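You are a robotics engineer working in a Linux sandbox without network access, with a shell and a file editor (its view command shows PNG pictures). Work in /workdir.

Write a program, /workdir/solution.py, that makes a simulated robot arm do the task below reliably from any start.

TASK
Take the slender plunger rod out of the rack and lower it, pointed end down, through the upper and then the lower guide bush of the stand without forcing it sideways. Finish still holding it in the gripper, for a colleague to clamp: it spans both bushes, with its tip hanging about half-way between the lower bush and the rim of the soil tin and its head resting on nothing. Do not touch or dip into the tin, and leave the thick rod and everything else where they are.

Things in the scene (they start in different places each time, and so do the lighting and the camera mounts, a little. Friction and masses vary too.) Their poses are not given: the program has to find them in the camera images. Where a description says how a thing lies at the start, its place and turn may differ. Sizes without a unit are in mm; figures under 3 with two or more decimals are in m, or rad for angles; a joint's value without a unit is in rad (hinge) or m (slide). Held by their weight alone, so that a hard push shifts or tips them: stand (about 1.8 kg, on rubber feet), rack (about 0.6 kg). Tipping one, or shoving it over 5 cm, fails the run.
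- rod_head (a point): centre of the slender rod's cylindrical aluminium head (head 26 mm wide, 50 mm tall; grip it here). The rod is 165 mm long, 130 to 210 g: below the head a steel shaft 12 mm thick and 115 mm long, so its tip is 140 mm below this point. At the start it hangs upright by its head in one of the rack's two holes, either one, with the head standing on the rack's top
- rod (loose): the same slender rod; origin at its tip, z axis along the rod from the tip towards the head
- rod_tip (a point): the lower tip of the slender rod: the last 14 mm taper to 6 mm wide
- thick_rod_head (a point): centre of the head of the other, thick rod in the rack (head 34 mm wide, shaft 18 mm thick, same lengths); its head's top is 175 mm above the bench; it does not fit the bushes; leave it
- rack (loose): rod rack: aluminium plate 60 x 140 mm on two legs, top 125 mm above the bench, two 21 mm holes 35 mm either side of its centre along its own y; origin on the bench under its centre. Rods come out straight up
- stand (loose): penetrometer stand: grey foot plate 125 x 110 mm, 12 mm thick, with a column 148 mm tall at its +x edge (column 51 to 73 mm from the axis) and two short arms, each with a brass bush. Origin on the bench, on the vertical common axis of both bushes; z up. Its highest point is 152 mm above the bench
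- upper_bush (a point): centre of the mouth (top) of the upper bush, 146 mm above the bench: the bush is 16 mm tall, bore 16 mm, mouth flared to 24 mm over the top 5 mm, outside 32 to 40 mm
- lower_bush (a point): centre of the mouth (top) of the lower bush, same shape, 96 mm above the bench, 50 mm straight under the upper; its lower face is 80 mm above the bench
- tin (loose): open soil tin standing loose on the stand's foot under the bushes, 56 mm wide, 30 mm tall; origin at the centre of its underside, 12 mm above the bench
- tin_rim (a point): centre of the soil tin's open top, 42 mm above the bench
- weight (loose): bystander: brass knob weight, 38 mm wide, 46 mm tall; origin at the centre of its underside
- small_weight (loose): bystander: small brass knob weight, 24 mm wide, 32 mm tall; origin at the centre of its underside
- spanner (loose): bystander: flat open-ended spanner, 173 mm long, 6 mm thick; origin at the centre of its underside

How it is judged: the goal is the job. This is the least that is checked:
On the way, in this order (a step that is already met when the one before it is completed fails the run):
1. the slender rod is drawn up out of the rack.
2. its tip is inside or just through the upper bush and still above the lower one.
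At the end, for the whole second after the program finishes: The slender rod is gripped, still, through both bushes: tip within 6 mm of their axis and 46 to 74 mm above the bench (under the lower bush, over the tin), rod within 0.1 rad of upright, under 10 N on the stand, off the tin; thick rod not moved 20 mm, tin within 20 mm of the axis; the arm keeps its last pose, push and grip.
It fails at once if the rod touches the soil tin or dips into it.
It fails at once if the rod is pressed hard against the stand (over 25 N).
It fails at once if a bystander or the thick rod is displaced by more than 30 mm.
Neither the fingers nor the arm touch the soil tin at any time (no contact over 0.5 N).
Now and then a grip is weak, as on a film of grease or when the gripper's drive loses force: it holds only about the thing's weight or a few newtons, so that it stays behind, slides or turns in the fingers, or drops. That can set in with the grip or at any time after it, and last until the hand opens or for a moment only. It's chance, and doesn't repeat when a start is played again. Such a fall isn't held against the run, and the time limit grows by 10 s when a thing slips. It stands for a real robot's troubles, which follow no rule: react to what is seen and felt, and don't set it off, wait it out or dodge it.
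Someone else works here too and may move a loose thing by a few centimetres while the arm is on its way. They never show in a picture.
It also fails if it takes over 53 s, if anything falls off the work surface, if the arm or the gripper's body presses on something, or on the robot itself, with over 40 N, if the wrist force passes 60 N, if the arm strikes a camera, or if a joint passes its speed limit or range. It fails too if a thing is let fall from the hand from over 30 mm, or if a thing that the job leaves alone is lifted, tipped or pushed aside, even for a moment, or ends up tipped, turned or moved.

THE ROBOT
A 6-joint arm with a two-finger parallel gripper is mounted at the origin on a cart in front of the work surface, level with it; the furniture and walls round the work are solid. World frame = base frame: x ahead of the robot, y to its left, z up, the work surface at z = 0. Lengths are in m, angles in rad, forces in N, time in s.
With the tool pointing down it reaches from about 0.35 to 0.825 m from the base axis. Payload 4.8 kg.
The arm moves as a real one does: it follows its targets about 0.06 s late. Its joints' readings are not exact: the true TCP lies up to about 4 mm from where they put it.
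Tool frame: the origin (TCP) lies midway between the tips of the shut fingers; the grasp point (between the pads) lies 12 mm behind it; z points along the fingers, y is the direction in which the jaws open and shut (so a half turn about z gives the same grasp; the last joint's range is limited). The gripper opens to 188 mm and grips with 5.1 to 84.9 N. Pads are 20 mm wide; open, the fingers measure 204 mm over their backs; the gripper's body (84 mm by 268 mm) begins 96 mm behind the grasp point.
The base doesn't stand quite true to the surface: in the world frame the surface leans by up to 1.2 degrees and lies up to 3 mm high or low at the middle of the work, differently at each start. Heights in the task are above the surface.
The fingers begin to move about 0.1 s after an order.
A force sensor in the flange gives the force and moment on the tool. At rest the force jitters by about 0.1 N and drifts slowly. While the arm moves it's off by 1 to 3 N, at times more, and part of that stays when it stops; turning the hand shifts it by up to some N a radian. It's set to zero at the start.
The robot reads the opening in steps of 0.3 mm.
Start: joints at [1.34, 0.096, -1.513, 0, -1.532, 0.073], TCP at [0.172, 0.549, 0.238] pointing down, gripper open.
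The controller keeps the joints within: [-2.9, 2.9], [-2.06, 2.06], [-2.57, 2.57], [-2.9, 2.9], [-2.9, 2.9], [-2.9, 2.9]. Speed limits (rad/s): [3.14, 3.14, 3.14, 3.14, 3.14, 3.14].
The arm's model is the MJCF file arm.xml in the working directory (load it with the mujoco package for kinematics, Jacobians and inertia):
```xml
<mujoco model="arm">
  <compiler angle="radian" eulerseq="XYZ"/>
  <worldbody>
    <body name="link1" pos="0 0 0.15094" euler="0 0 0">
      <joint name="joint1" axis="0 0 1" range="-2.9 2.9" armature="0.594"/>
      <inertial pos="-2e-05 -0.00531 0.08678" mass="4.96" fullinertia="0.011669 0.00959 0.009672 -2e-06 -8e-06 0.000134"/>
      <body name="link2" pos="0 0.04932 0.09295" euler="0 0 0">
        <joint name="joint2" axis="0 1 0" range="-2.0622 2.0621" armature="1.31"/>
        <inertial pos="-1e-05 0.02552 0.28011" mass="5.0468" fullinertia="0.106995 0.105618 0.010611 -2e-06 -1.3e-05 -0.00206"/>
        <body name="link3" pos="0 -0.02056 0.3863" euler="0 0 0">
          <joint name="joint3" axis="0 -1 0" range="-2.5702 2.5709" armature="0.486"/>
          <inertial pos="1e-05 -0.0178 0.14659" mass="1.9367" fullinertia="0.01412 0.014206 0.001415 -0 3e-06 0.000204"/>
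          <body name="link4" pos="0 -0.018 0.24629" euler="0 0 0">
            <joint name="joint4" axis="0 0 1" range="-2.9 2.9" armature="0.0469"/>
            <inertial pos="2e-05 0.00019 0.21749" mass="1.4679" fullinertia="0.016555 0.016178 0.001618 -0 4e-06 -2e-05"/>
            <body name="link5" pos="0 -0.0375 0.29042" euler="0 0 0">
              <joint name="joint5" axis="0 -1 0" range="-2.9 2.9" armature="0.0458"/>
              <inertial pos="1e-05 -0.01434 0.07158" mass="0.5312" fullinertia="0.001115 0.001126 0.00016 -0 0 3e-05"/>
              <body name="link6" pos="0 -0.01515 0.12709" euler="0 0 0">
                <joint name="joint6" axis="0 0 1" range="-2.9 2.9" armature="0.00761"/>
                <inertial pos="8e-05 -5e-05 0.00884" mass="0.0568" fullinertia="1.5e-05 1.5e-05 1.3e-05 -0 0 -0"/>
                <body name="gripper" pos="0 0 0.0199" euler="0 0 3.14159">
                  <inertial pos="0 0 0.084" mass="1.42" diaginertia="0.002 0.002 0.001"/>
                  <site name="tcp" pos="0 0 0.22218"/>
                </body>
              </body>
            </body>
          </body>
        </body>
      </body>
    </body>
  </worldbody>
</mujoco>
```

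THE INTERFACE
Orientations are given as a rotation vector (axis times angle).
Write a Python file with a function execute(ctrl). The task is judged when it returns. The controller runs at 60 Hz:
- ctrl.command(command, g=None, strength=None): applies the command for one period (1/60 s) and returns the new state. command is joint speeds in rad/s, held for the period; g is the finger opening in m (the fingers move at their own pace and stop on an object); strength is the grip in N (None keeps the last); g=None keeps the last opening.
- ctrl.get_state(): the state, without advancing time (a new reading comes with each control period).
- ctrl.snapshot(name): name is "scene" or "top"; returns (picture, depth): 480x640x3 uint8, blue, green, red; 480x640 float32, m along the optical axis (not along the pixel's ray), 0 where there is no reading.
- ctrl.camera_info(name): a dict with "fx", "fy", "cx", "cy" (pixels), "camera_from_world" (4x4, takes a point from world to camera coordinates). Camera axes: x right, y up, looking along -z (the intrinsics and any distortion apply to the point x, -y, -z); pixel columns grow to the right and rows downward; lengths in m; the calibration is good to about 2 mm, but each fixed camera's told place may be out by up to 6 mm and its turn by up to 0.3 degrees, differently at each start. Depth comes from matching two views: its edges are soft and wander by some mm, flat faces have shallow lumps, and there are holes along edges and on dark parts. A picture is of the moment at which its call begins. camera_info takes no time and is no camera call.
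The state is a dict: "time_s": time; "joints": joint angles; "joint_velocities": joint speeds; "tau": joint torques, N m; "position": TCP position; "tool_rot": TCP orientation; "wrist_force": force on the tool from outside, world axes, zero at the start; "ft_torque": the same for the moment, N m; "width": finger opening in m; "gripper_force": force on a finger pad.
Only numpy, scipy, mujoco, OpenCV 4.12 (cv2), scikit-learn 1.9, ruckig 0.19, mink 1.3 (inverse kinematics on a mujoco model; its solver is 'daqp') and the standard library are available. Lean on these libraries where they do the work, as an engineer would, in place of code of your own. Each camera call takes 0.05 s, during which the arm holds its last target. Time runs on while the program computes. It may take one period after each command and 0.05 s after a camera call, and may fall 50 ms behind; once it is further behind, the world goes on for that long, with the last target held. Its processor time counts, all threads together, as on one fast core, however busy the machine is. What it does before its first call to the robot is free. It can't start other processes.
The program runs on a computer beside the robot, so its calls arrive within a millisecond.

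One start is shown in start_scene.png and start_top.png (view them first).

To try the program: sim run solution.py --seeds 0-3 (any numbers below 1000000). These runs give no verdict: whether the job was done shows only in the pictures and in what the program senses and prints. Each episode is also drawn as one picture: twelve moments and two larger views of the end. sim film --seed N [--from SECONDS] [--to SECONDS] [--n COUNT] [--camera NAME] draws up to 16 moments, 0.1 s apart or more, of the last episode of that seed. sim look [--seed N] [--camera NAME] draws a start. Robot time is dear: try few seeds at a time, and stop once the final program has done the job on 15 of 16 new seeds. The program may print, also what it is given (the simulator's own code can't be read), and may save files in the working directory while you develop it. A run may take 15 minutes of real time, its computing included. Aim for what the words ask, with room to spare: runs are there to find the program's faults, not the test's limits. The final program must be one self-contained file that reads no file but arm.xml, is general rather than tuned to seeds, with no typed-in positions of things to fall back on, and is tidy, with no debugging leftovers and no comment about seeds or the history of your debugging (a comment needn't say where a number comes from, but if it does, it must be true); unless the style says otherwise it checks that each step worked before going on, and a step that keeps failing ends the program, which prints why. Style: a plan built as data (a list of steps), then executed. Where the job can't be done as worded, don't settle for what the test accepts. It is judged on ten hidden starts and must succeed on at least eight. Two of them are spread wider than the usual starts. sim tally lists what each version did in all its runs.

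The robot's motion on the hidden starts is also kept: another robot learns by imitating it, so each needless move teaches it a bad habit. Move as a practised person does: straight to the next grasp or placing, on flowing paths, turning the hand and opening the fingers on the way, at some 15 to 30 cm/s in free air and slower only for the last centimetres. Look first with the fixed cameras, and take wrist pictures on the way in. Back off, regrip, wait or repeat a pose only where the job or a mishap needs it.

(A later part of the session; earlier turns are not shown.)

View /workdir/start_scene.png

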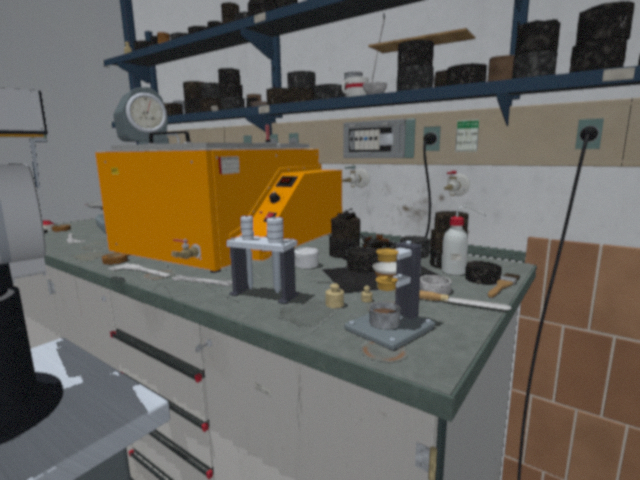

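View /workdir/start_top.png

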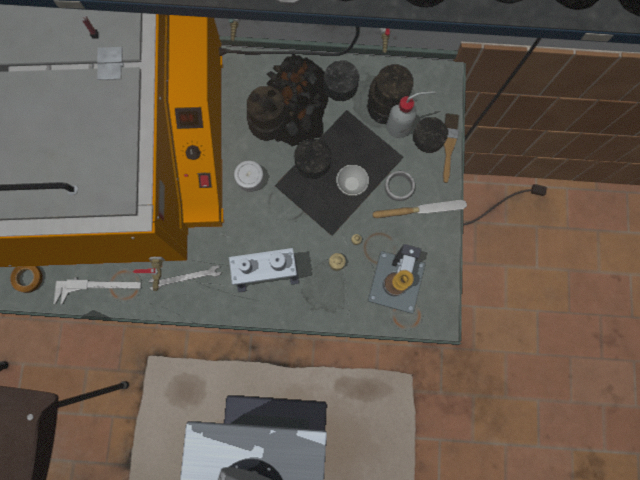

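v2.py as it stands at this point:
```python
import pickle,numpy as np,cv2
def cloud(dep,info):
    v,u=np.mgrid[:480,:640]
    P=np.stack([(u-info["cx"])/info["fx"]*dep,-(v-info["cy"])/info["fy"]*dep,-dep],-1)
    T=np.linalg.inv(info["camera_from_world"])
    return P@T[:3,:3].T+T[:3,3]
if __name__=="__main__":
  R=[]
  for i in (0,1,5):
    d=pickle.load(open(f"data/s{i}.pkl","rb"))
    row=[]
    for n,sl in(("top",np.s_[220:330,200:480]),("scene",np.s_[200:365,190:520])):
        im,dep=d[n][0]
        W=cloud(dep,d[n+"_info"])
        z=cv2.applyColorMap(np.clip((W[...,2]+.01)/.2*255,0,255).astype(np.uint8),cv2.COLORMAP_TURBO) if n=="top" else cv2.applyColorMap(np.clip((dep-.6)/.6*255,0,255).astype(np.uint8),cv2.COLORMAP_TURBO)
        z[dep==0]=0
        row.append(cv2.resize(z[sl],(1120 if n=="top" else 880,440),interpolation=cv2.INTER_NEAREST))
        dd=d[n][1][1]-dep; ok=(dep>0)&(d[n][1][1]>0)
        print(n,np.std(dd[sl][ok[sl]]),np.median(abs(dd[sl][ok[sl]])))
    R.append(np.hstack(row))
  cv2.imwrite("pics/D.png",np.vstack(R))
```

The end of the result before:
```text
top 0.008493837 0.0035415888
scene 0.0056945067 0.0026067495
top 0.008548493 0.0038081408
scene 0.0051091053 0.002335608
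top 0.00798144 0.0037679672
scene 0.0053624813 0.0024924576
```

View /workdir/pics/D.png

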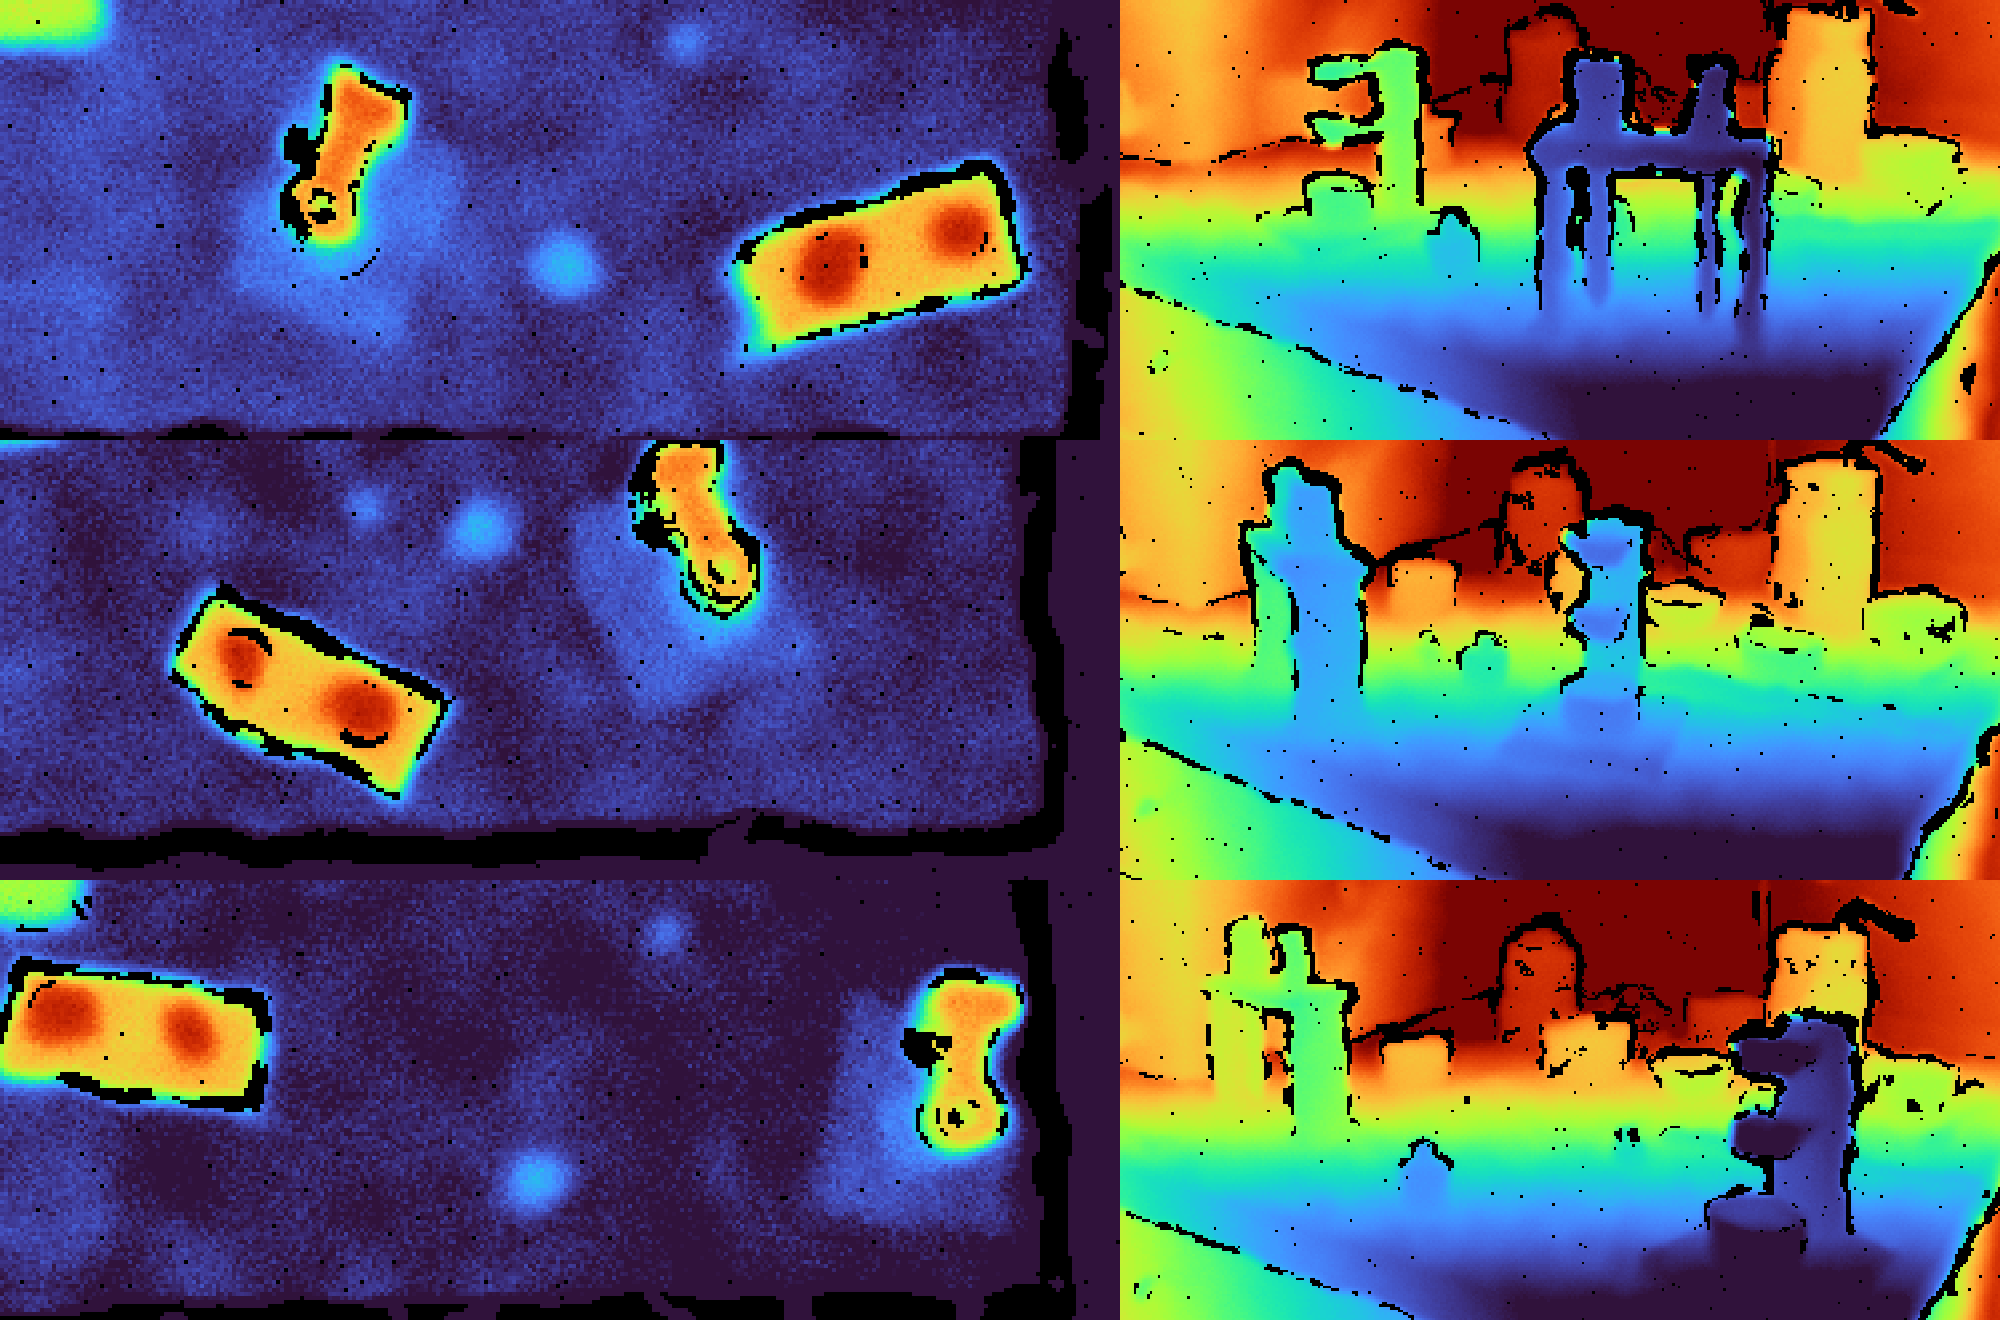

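```bash
cd /workdir; cat > v3.py <<'E'
import pickle,numpy as np,cv2
from v2 import cloud
d=pickle.load(open("data/s5.pkl","rb"))
W=cloud(d["top"][0][1],d["top_info"]); ok=d["top"][0][1]>0
P=W[ok]
H=np.full((50,60),-1.)
ix=((P[:,0]-0.2)/.02).astype(int); iy=((0.7-P[:,1])/.02).astype(int)
m=(ix>=0)&(ix<50)&(iy>=0)&(iy<60)
np.maximum.at(H,(ix[m],iy[m]),P[m,2])
print("    "," ".join("%3d"%(70-2*j) for j in range(10,58)))
for i in range(49,4,-1): print("%.2f"%(0.2+i*.02)," ".join("%3d"%round(h*100) if h>-.05 else "  ." for h in H[i,10:58]))
def plane(W,ok):
    m=ok&(abs(W[...,2])<.03)&(W[...,0]>.4)&(W[...,0]<1.0)&(W[...,1]>-.45)&(W[...,1]<.6)
    P=W[m];A=np.c_[P[:,0]-.55,P[:,1]+.12,np.ones(len(P))];w=np.ones(len(P),bool)
    for t in(.02,.012,.008,.008,.008):
        c=np.linalg.lstsq(A[w],P[w,2],rcond=None)[0];w=abs(A@c-P[:,2])<t
    return np.round([np.degrees(c[0]),np.degrees(c[1]),c[2]*1000],2),np.std((A@c-P[:,2])[w]).round(4)
C=[]
for i in range(8):
    d=pickle.load(open(f"data/s{i}.pkl","rb"))
    print(i,*[plane(cloud(d[n][k][1],d[n+"_info"]),d[n][k][1]>0) for n in("top","scene") for k in (0,1)])
    im,dep=d["top"][0];W=cloud(dep,d["top_info"])
    m=((dep>0)&(W[...,2]>.1)&(W[...,2]<.19)&(W[...,0]>.4)&(W[...,0]<.68)&(W[...,1]<.15)).astype(np.uint8)
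    m=cv2.morphologyEx(m,cv2.MORPH_CLOSE,np.ones((5,5)))
    n,l,st,ce=cv2.connectedComponentsWithStats(m)
    o=[k for k in np.argsort(-st[:,4])[1:3]]
    C.append(np.hstack([cv2.resize(im[int(ce[k][1])-30:int(ce[k][1])+30,int(ce[k][0])-40:int(ce[k][0])+40],None,fx=6,fy=6,interpolation=cv2.INTER_CUBIC) for k in o]))
cv2.imwrite("pics/Z.png",np.vstack([np.hstack(C[i:i+2]) for i in range(0,8,2)]))
E
python v3.py
```

View /workdir/pics/Z.png

```text
      50  48  46  44  42  40  38  36  34  32  30  28  26  24  22  20  18  16  14  12  10   8   6   4   2   0  -2  -4  -6  -8 -10 -12 -14 -16 -18 -20 -22 -24 -26 -28 -30 -32 -34 -36 -38 -40 -42 -44
1.18   .   .   .   .   .   .   .   .   .   .   .   .   .   .   .   .   .   .   .   .   .   .   .   .   .   .   .   .   .   .   .   .   .   .   .   .   .   .   .   .   .   .   .   .   .   .   .   .
1.16   .   .   .   .   .   .   .   .   .   .   .   .   .   .   .   .   .   .   .   .   .   .   .   .   .   .   .   .   .   .   .   .   .   .   .   .   .   .   .   .   .   .   .   .   .   .   .   .
1.14   .   .   .   .   .   .   .   .   .   .   .   .   .   .   .   .   .   .   .   .   .   .   .   .   .   .   .   .   .   .   .   .   .   .   .   .   .   .   .   .   .   .   .   .   .   .   .   .
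1.12   .   .   .   .   .   .   .   .   .   .   .   .   .   .   .   .   .   .   .   .   .   .   .   .   .   .   .   .   .   .   .   .   .   .   .   .   .   .   .   .   .   .   .   .   .   .   .   .
1.10   .   .   .   .   .   .   .   .   .   .   .   .   .   .   .   .   .   7   .   6   7   7   6   6   5   4   3   6   6   .   .   6   5   .   .   3   3   .   .   3   2   .   .   .   3   5   5   5
1.08   .   .   .   .   .   .   .   .   .   .   .   .   .   .   .   .   9  10   8  10  10  10  10   9  10   9  10  10  11   9  10  10  10  10   9   9   9   2  10   9   9   9   8   8   9   9   9  10
1.06   .   .   .   .   .   .   .   .   .   .   .   .   .   .   .   .  13  11   9  11  13  13  14   1  12   1   1  12  12   1  13  14  13   9   9  11   6  12  12  11  11  10  10  10  10  11  11  11
1.04   .   .   .   .   .   .   .   .   .   .   .   .   .   .   .   .   8  17   4   3   2   0   1   1   1   1   1  17  15  -1  17   3   3  13   1   0   0  16   3  14  15   1  -1  -1  -1  -1  -1  17
1.02   .   .   .   .   .   .   .   .   .   .   .   .   .   .   .   .  10  21   0  21  20   1   1   1   3   3   2   2   1   0  20   4   5   4   3   0  20  19   .   .   .   3  -1  -1  -1  -1  -1  20
1.00   .   .   .   .   .   .   .   .   .   .   .   .   .   .  24   .  11  24   0  24  24   1   1   2   3   3   3  24  23   2  23   4   5  24   4   1  24  24  10   .   .   5  -1  -1  -1  -1  23  21
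0.98   .   .   .   .   .   .   .   .   .   .   .   .   .  28  29  28  27  27   0   0  28   0   1   2   3   4   5   3   1   2  28   5   5  27   5   2  27  12  13  13  10   5   2   1  27  -1  27  -1
0.96   .   .   .   .   .   .   .   .   .   .   .   .   .  31  29  30  31  29   0   0  30  29   3   4   3   3   4   3  30   1  29   5   5  30   4   3  28  14  14  13  13   4   5  29   0  30  29  -1
0.94  35  36  46  46  46  46  46  36  36  35  46  46  35  34  25  32  36  25   0   0   2  35   7   7   7   5   5   4   2   1   4   5   5   4   0   8  14  14  14  14  13   6   1  34  -1  35  -1  -1
0.92  35  40  47  47  47  47  47  47  47  47  47  46  47  47  47  47  47  47  47  46  46  47  48  46  46  47  47  47  47  46  46  45  46  46  45  46  46  45  46  45  45  45  45  45  46  45  45  45
0.90  35  34  46  47  47  47  47  47  47  47  46  46  46  47  47  47  46  47  46  46  46  46  48  46  46  47  48  48  48  45  46  46  46  46  46  46  46  46  46  46  46  45  45  46  45  46  45  45
0.88  34  35  46  46  46  46  46  46  46  46  46  46  46  46  46  46  46  46  46  46  46  46  46  46  46  46  46  46  46  45  46  45  46  45  46  45  45  45  45  45  45  45  45  45  45  45  44  45
0.86  35  35  35  34  35  35  34  35  35  35  34  34  34  33  25  25  25  25  24   1   2  11  12  13  12  11   1   1   2   1   0   0   0   0   0   0   0  -1  10  13  12   8   3   4   4   2   0  -1
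0.84  34  34  34  34  35  35  35  34  35  35  35  34  33  33  25  25  25  25  24   1   1   6  12  12  12  10   1   0   1   1   0   0   0   0   0   0   0   0  -1   9   9   3   4   4   4   2   0   0
0.82  34  34  34  34  34  34  34  34  34  35  35  34  34  33  25  25  25  25  25   1   1   1   7  10  10   0   0   2   4   4   3   1   0   1   0   0   0   0   0   0  -1   0   3   3   2   0   0  -1
0.80  34  35  35  34  35  34  34  34  34  35  34  35  35  32  32  25  25  25  24   1   1   1   0   0   0   0   1   5   5   5   4   4   0   1   2   2   1   0   0   0  -1   0   0   0   0   0   0  -1
0.78  35  35  35  35  35  35  34  34  35  35  34  34  34  33  32  24  24  24  22   1   1   0   0   0   0   0   1   6   6   5   5   5   1   2   2   3   2   1   0   0   0   0   0   0   0   0   0  -1
0.76  35  35  34  34  35  35  34  35  34  34  34  34  34  33  32  23  22  22  21   0   0   0   0   0   0   0   0   5   5   5   5   5   0   2   2   1   2   2   1   1   1   1   0   0   0   0   0  -1
0.74  34  35  34  34  34  34  34  34  34  34  34  34  34  34  33  21  21  20  20   0   0   0   0   0   0   0   0   4   5   5   5   5   0   1   1   1   1   1   1   0   0   1   0  -1  -1   0   0  -1
0.72  35  35  35  34  35  34  34  34  34  34  34  34  34  33  33  19  20  20  18   1   0   0   2   1   1   1   1   1   1   3   2   0   0   0   1   1   1   0   1   1   0   1   0   0   0  -1   0   0
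0.70  35  35  35  34  35  35  34  34  34  35  34  34  34  33  33  17  19  18  16   1   1   3   4   4   2   1   1   1   1   1   1   0   1   0   0   0   0   0   1   1   1   1   0  -1  -1   0   0   0
0.68  34  35  35  34  34  35  34  35  35  35  34  34  34  34  33  16  15  15  15   2   1   4   4   5   4   0   1   1   0   0   0   0   0   1   0   0   0   0   0   1   1   0   0  -1  -1   0   0   0
0.66  35  35  35  35  34  34  34  34  35  35  34  34  34  34  33  15  15  14  14   8   1   4   5   4   3   0   0   0   0   0   0   0   0   0   0   0   0   0   0   1   2   1   0   0   0   0   0   0
0.64  35  35  35  35  34  34  35  34  35  35  34  34  35  34  33  32  13  13  12  10   0   3   4   4   0   0   0   0   0   0   1   1   0   1   0   0   1   1   1   2   2   1   0   0  -1  -1   0   0
0.62  35  35  35  35  35  34  34  34  34  34  34  34  34  34  33  32  10  11  10  10   0   0   0   0   0   0   1   0   0   0   1   0   1   0   0   0   0   0   0   0  -1  -1  -1   0  -1  -1  -1  -1
0.60  35  35  35  35  34  35  35  35  34  34  34  34  34  34  33  32  10  10  10   9   0   0   0   0   0   0   0   0   0   0   0   0   0   0   0   0   1   0   0   0   0  -1  -1  -1  -1  -1  -1  -2
0.58  35  36  37  37  37  37  38  37  36  34  34  34  35  34  33  33   9   9   9   1   0   0   0   0   0   0   0   0   0   0   0   0   0   0   0   1   2   1  -1   0   0   0  -1  -1  -1  -1  -1  -1
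0.56  34  37  37  37  37  37  37  35  35  34  34  34  34  34  33  33   3   4   2   5   5   5   4   3   2   0   0   0   0   0   0   0   0   0   0   0   1   0   0   0   0   0   0   0   2   1   1   1
0.54  34  34  35  34  34  34  34  34  34  34  34  34  34  34  33  33   4  10  14  15  14  12  12  10   2   1   0   0   0   0   0   0   0   0   0   0   0   0   0   0   0   0   1   4  10   9   8   3
0.52  34  35  34  34  34  34  34  34  34  34  34  34  33  33  33  33   5  12  16  17  18  13  16  16  12   0   1   0   0   0   0   0   0   0   0   0   0   0   0   0  -1   0   1  14  14  14   9   3
0.50  33  34  34  34  33  33  33  33  33  33  33  33  33  32  32  31   6  12  16  17  17  13  17  17  13   0   0   0   0   0   0   0   0   1   0   0   0   0   0   0   0   1   1  13  14  14   7  -1
0.48  33  33  33  33  33  33  32  31  24   2   6   7   9   6   1   1   1   1  10  11  12  13  15  16  13   0   0   0   0   0   0   0   1   0   0   0  -1   0   0   0   0   1   2  13  13  10   3   0
0.46   1   1   1   1   1   1   1   1   2   5   6   7   9   8   1   1   0   1   1   1   0   0   0   1   1   0   0   0   0   0   1   0   1   0   0   0   0   0   0   0   0   1   3  13  13  12   5   0
0.44   1   1   2   2   1   1   1   1   1   1   0   4   6   1   1   1   1   1   1   1   0   0   0   0   0   0   0   0   0   0   0   3   4   3   0   0   0   0   0   0   0   1   2  12  13  11   4   0
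0.42   1   2   2   2   1   0   1   1   1   1   1   4   5   1   1   1   1   1   1   1   0   0   0   0   0   0   0   0   0   0   0   3   4   3   0   0   0   0   0   0   0   1   1   2   1   1   0  -1
0.40   1   1   1   1   1   1   1   1   1   1   1   1   1   1   1   1   1   1   1   1   0   1   1   0   0   0   0   0   0   0   0   0   0   0   0   0  -1   0   0   0   0   1   1   1   1   1   0  -1
0.38   1   1   1   1   1   1   1   1   1   1   1   1   1   1   0   0   0   1   1   0   0   0   1   0   0   0   0   0   0   0   0   0   0   0   0  -1   0  -1   0   0   0   0  -1   0   0   0  -1  -1
0.36   0   0  -2   0   0   .   0   1   1   0   0   0   1   0   0   0   0   0   0  -1  -1  -1   0   0  -1  -1   0   0   0   0   0   0   0  -1   0  -1   0  -1  -1  -1  -1  -1  -1  -1   0   0  -1  -1
0.34   .   .   .   .   .   .   .   .   .   .   .   .   .   .   .   .   .   .   .   .   .   .   .   .   .   .   .   .   .   .   .   .   .   .   .   .   .   .   .   .   .   .   .   .   .   .   .   .
0.32   .   .   .   .   .   .   .   .   .   .   .   .   .   .   .   .   .   .   .   .   .   .   .   .   .   .   .   .   .   .   .   .   .   .   .   .   .   .   .   .   .   .   .   .   .   .   .   .
0.30   .   .   .   .   .   .   .   .   .   .   .   .   .   .   .   .   .   .   .   .   .   .   .   .   .   .   .   .   .   .   .   .   .   .   .   .   .   .   .   .   .   .   .   .   .   .   .   .
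0 (array([0.22, 0.73, 1.06]), np.float64(0.0038)) (array([0.21, 0.75, 1.14]), np.float64(0.0038)) (array([0.08, 0.91, 6.92]), np.float64(0.0027)) (array([0.24, 0.96, 7.15]), np.float64(0.0027))
1 (array([-0.75,  0.23, -3.57]), np.float64(0.0037)) (array([-0.9 ,  0.1 , -3.29]), np.float64(0.0038)) (array([-0.48,  0.33,  2.39]), np.float64(0.0028)) (array([-0.45,  0.29,  2.18]), np.float64(0.0028))
2 (array([0.61, 0.96, 2.72]), np.float64(0.0038)) (array([0.64, 1.02, 2.57]), np.float64(0.0038)) (array([0.78, 1.19, 1.  ]), np.float64(0.0026)) (array([0.78, 1.21, 1.11]), np.float64(0.0027))
3 (array([ 1.22,  0.14, -4.94]), np.float64(0.0038)) (array([ 1.22,  0.16, -4.77]), np.float64(0.0038)) (array([ 1.63,  0.3 , -0.9 ]), np.float64(0.0027)) (array([ 1.62,  0.34, -1.01]), np.float64(0.0027))
4 (array([-0.56, -0.11, -0.61]), np.float64(0.0037)) (array([-0.5 , -0.09, -0.63]), np.float64(0.0038)) (array([-0.36, -0.15,  6.46]), np.float64(0.0025)) (array([-0.41, -0.08,  6.42]), np.float64(0.0026))
5 (array([ 0.11,  1.  , -6.03]), np.float64(0.0039)) (array([ 0.07,  1.03, -6.3 ]), np.float64(0.0038)) (array([0.27, 0.98, 1.95]), np.float64(0.0026)) (array([0.29, 0.98, 2.25]), np.float64(0.0027))
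6 (array([-0.5 ,  0.22,  1.71]), np.float64(0.0039)) (array([-0.52,  0.26,  1.91]), np.float64(0.0038)) (array([-0.27,  0.41,  8.59]), np.float64(0.0027)) (array([-0.27,  0.37,  8.38]), np.float64(0.0028))
7 (array([1.07, 1.1 , 6.25]), np.float64(0.0038)) (array([0.97, 1.04, 6.3 ]), np.float64(0.0037)) (array([0.91, 1.09, 1.71]), np.float64(0.0026)) (array([1.07, 1.21, 1.87]), np.float64(0.0026))
```

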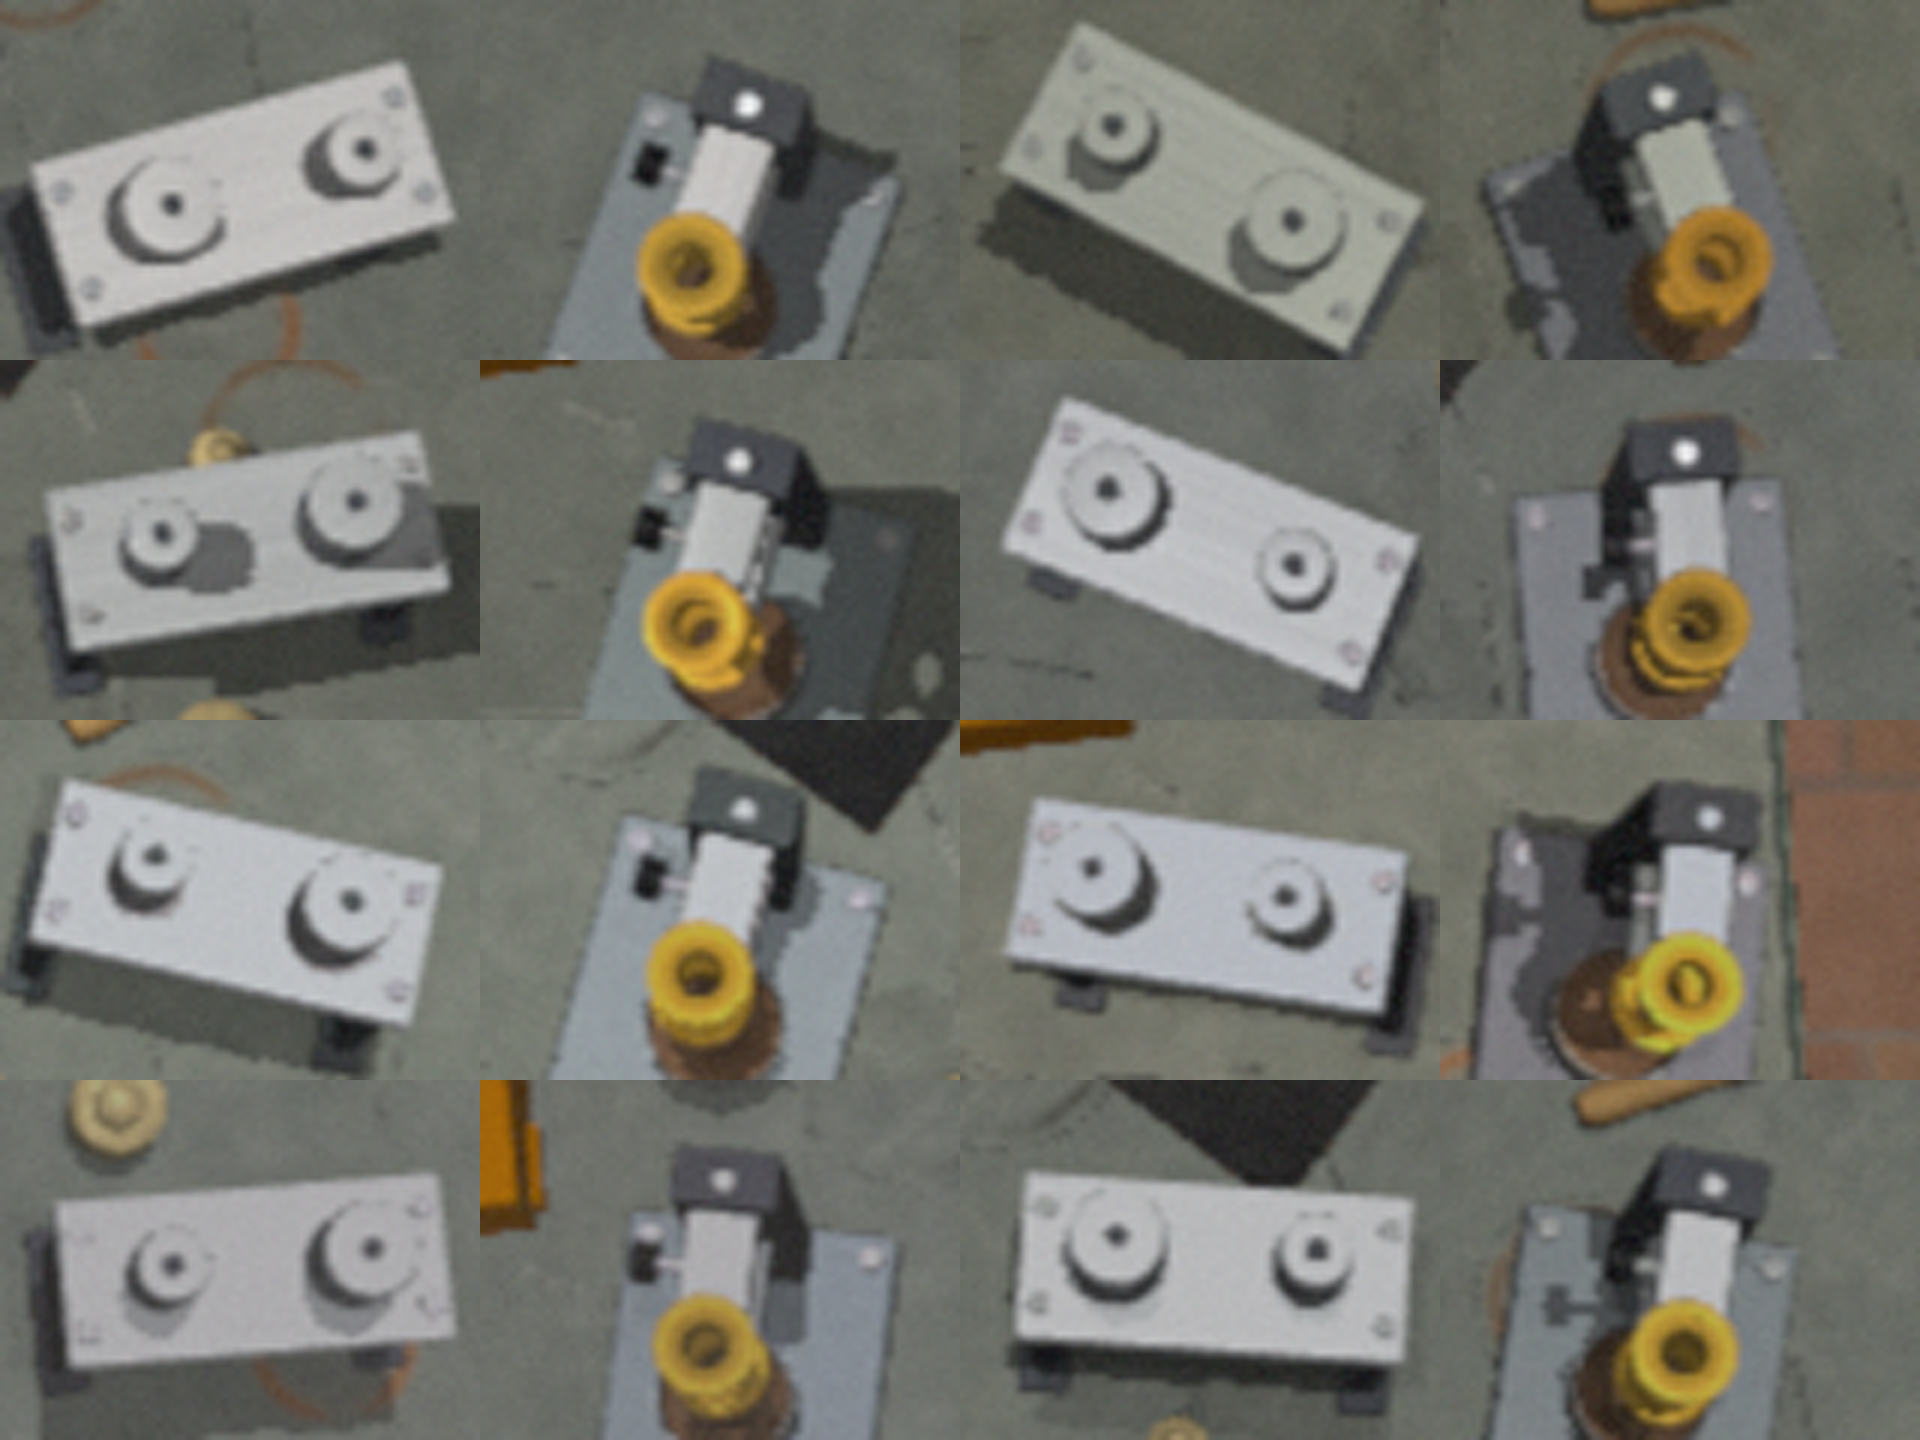

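```bash
cd /workdir; cat > per.py <<'E'
import numpy as np, cv2
from scipy import ndimage, optimize

class Failure(Exception): pass

class View:
    def __init__(s, pic, dep, info):
        s.picture, s.depth = pic, dep
        s.f=np.array([info["fx"],-info["fy"]]); s.c=np.array([info["cx"],info["cy"]])
        T=np.linalg.inv(info["camera_from_world"]); s.R=T[:3,:3]; s.eye=T[:3,3]
    def to_bench(s):
        P=s.cloud()[s.depth>0][::7]
        r=np.hypot(P[:,0],P[:,1])
        P=P[(abs(P[:,2])<.03)&(P[:,0]>.35)&(r<1.0)]
        A=np.c_[P[:,:2],np.ones(len(P))];w=np.ones(len(P),bool)
        for t in(.02,.012,.008,.008):
            c=np.linalg.lstsq(A[w],P[w,2],rcond=None)[0];w=abs(A@c-P[:,2])<t
        return c
    def cloud(s):
        v,u=np.mgrid[:480,:640]
        d=s.depth
        return np.stack([(u-s.c[0])/s.f[0]*d,(v-s.c[1])/s.f[1]*d,-d],-1)@s.R.T+s.eye
    def project(s,P):
        Q=(P-s.eye)@s.R
        return Q[...,:2]/-Q[...,2:]*s.f+s.c
    def sample(s,img,P):
        uv=s.project(P).astype(np.float32)
        return cv2.remap(img,uv[...,0],uv[...,1],cv2.INTER_CUBIC)

def lift(xy,h,pl):
    xy=np.asarray(xy); n=np.array([-pl[0],-pl[1],1.])
    return np.concatenate([xy,(xy@pl[:2]+pl[2])[...,None]],-1)+h*n
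def patch(c,half,step=.0005):
    a=np.arange(-half,half+step/2,step)
    return np.stack(np.meshgrid(c[0]+a,c[1]+a,indexing="ij"),-1)

def survey(v):
    pl=v.to_bench(); W=v.cloud(); H=W[...,2]-W[...,:2]@pl[:2]-pl[2]
    ok=v.depth>0
    wt=cv2.GaussianBlur(ok.astype(np.float32),(0,0),1.)
    Hs=cv2.GaussianBlur(np.where(ok,H,0).astype(np.float32),(0,0),1.)/np.maximum(wt,1e-3)
    a=np.arange(.3,.85,.002);b=np.arange(-.6,.6,.002)
    G=np.stack(np.meshgrid(a,b,indexing="ij"),-1)
    pic=v.picture.astype(np.float32); gray=pic.mean(2); yel=np.minimum(pic[...,2],pic[...,1]*1.3)-pic[...,0]
    h=v.sample(Hs,lift(G,.175,pl))
    n,l,st,ce=cv2.connectedComponentsWithStats((h>.15).astype(np.uint8))
    B=[(np.array([a[0],b[0]])+ce[k][::-1]*.002,st[k,4]*4,h[l==k].max()) for k in range(1,n) if 40<st[k,4]<450]
    B=[x for x in B if .16<x[2]<.2]
    prs=[(abs(np.linalg.norm(p[0]-q[0])-.07),p,q) for p in B for q in B if p[1]<q[1]]
    e,p,q=min(prs,key=lambda t:t[0])
    out=[]
    for x in(p,q):
        g=patch(x[0],.016); im=v.sample(gray,lift(g,.175,pl))
        r=cv2.GaussianBlur(im,(0,0),4)-cv2.GaussianBlur(im,(0,0),8)
        r[np.linalg.norm(g-x[0],axis=-1)>.0075]=0
        out.append(g.reshape(-1,2)[r.argmin()])
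    y=v.sample(yel/(gray+10),lift(G,.146,pl))>.5; h=v.sample(Hs,lift(G,.146,pl))
    sc=cv2.blur((y&(h>.11)&(h<.165)).astype(np.float32),(17,17))-2*cv2.blur(y.astype(np.float32),(51,51))
    c=G.reshape(-1,2)[sc.argmax()];c0=c
    away=np.arctan2(*(c-v.eye[:2])[::-1])
    an=away+np.radians(np.arange(-105,106,7.5));D=np.c_[np.cos(an),np.sin(an)]
    rr=np.arange(.012,.030,.00025)
    for it in range(3):
        pr=v.sample(yel,lift(c+D[:,None]*rr[None,:,None],.146,pl))
        re=rr[ndimage.gaussian_filter1d(pr,3,axis=1,order=1).argmin(1)]
        E=c+D*re[:,None]
        f=optimize.least_squares(lambda x:np.linalg.norm(E-x,axis=1)-.02,c,loss="cauchy",f_scale=.0007,x_scale=.001);c=f.x
    an=np.radians(np.arange(0,360,1.));D=np.c_[np.cos(an),np.sin(an)]
    dog=cv2.GaussianBlur(gray,(0,0),1)-cv2.GaussianBlur(gray,(0,0),3)
    P=lift(c+.062*D[None],.15,pl)
    s=v.sample(dog,P)[0]*(v.sample(Hs,P)[0]>.12)
    return dict(pl=pl,rod=out[0],thick=out[1],bush=c,yaw=an[s.argmax()],dbg=(p[1],q[1],(out[0]-p[0])*1e3,(out[1]-q[0])*1e3,np.linalg.norm(out[0]-out[1])*1e3,sc.max(),(c-c0)*1e3,np.median(abs(f.fun))*1e3,np.median(f.fun)*1e3,len(B)))
if __name__=="__main__":
    import pickle,time
    np.set_printoptions(precision=1,suppress=True,linewidth=200)
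    for i in range(8):
        d=pickle.load(open(f"data/s{i}.pkl","rb"))
        for k in range(2):
            t=time.time();r=survey(View(*d["top"][k],d["top_info"]))
            print(i,r["rod"]*1e3,r["thick"]*1e3,r["bush"]*1e3,round(np.degrees(r["yaw"])),*[np.round(x,2) for x in r["dbg"]],round(time.time()-t,2))
E
python per.py
```

```text
0 [ 477.2 -353. ] [ 457.6 -285.5] [489.9 -16.7] 341 616 1016 [ 0.5 -2. ] [-1. -2.] 70.26 0.35 [-2.1  1.3] 0.57 -0.57 2 0.09
0 [ 477.3 -352.8] [ 457.6 -285.5] [490. -17.] 341 632 1140 [-1. -2.] [-1. -4.] 70.19 0.27 [-2.   0.9] 0.74 -0.74 2 0.06
1 [457.8   7.5] [423.5 -54.1] [ 499.4 -245.5] 17 484 852 [3.5 0. ] [-2.5  0. ] 70.53 0.43 [-0.6  2.5] 0.31 -0.3 2 0.08
1 [457.   7.] [423.2 -54.2] [ 499.  -245.8] 17 584 760 [2.5 1.5] [-2.5  2.5] 69.89 0.39 [-3.   2.2] 0.44 -0.32 2 0.08
2 [ 522.9 -190.1] [ 531.9 -259.3] [485.7  58.3] 345 464 668 [4.5 1.5] [-0.5 -0.5] 69.75 0.45 [-2.3 -1.7] 0.59 -0.59 2 0.07
2 [ 523. -190.] [ 532.3 -259.1] [485.9  58.3] 345 444 772 [3. 0.] [ 2.5 -1.5] 69.73 0.43 [-2.1  0.3] 0.58 -0.58 2 0.07
3 [459.6 -71.2] [487.3  -5.3] [ 512.4 -248.9] 2 460 860 [3.  2.5] [2.  1.5] 71.49 0.44 [-1.6  1.1] 0.51 -0.45 2 0.07
3 [459.7 -70.8] [487.2  -5.7] [ 512.5 -248.7] 2 508 920 [2.  3.5] [1.5 3. ] 70.74 0.52 [0.5 1.3] 0.4 -0.4 2 0.07
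4 [ 545. -237.] [ 526.9 -305. ] [520.1 -74. ] 343 536 864 [1.  1.5] [ 0.5 -0.5] 70.37 0.47 [-1.9  0. ] 0.43 -0.3 2 0.06
4 [ 545.6 -237.1] [ 527.1 -305. ] [520.2 -74. ] 343 548 956 [ 2.  -1.5] [ 1.5 -4. ] 70.39 0.41 [-1.8  2. ] 0.5 -0.49 2 0.06
5 [511.5  41.2] [523.2 110.3] [ 461.7 -381.5] 350 564 924 [2.  2.5] [2. 3.] 70.06 0.52 [-0.3 -1.5] 0.33 -0.22 2 0.06
5 [511.3  41.8] [522.6 110.5] [ 461.7 -381.5] 350 568 1032 [2. 4.] [5.  5.5] 69.62 0.53 [-2.3  0.5] 0.3 -0.23 2 0.06
6 [ 439.6 -250.7] [ 447.  -320.7] [536.4  33.7] 356 448 848 [1.5 3. ] [-1.5 -2. ] 70.46 0.31 [-1.6  1.7] 0.55 -0.55 2 0.08
6 [ 439.2 -250.4] [ 446.9 -320.7] [536.1  34. ] 356 400 792 [-0.5  3.5] [-1.5 -1.5] 70.67 0.39 [-1.9  4. ] 0.58 -0.57 2 0.07
7 [ 556.6 -147.7] [562.9 -78.5] [ 537.7 -274.5] 348 452 768 [3. 0.] [-1.5  0.5] 69.49 0.45 [-2.3  1.4] 0.43 -0.28 2 0.06
7 [ 556.3 -147.9] [562.5 -78.6] [ 537.4 -274.6] 348 468 884 [ 4.5 -0.5] [ 0. -1.] 69.55 0.44 [-0.6  3.4] 0.51 -0.32 2 0.06
```

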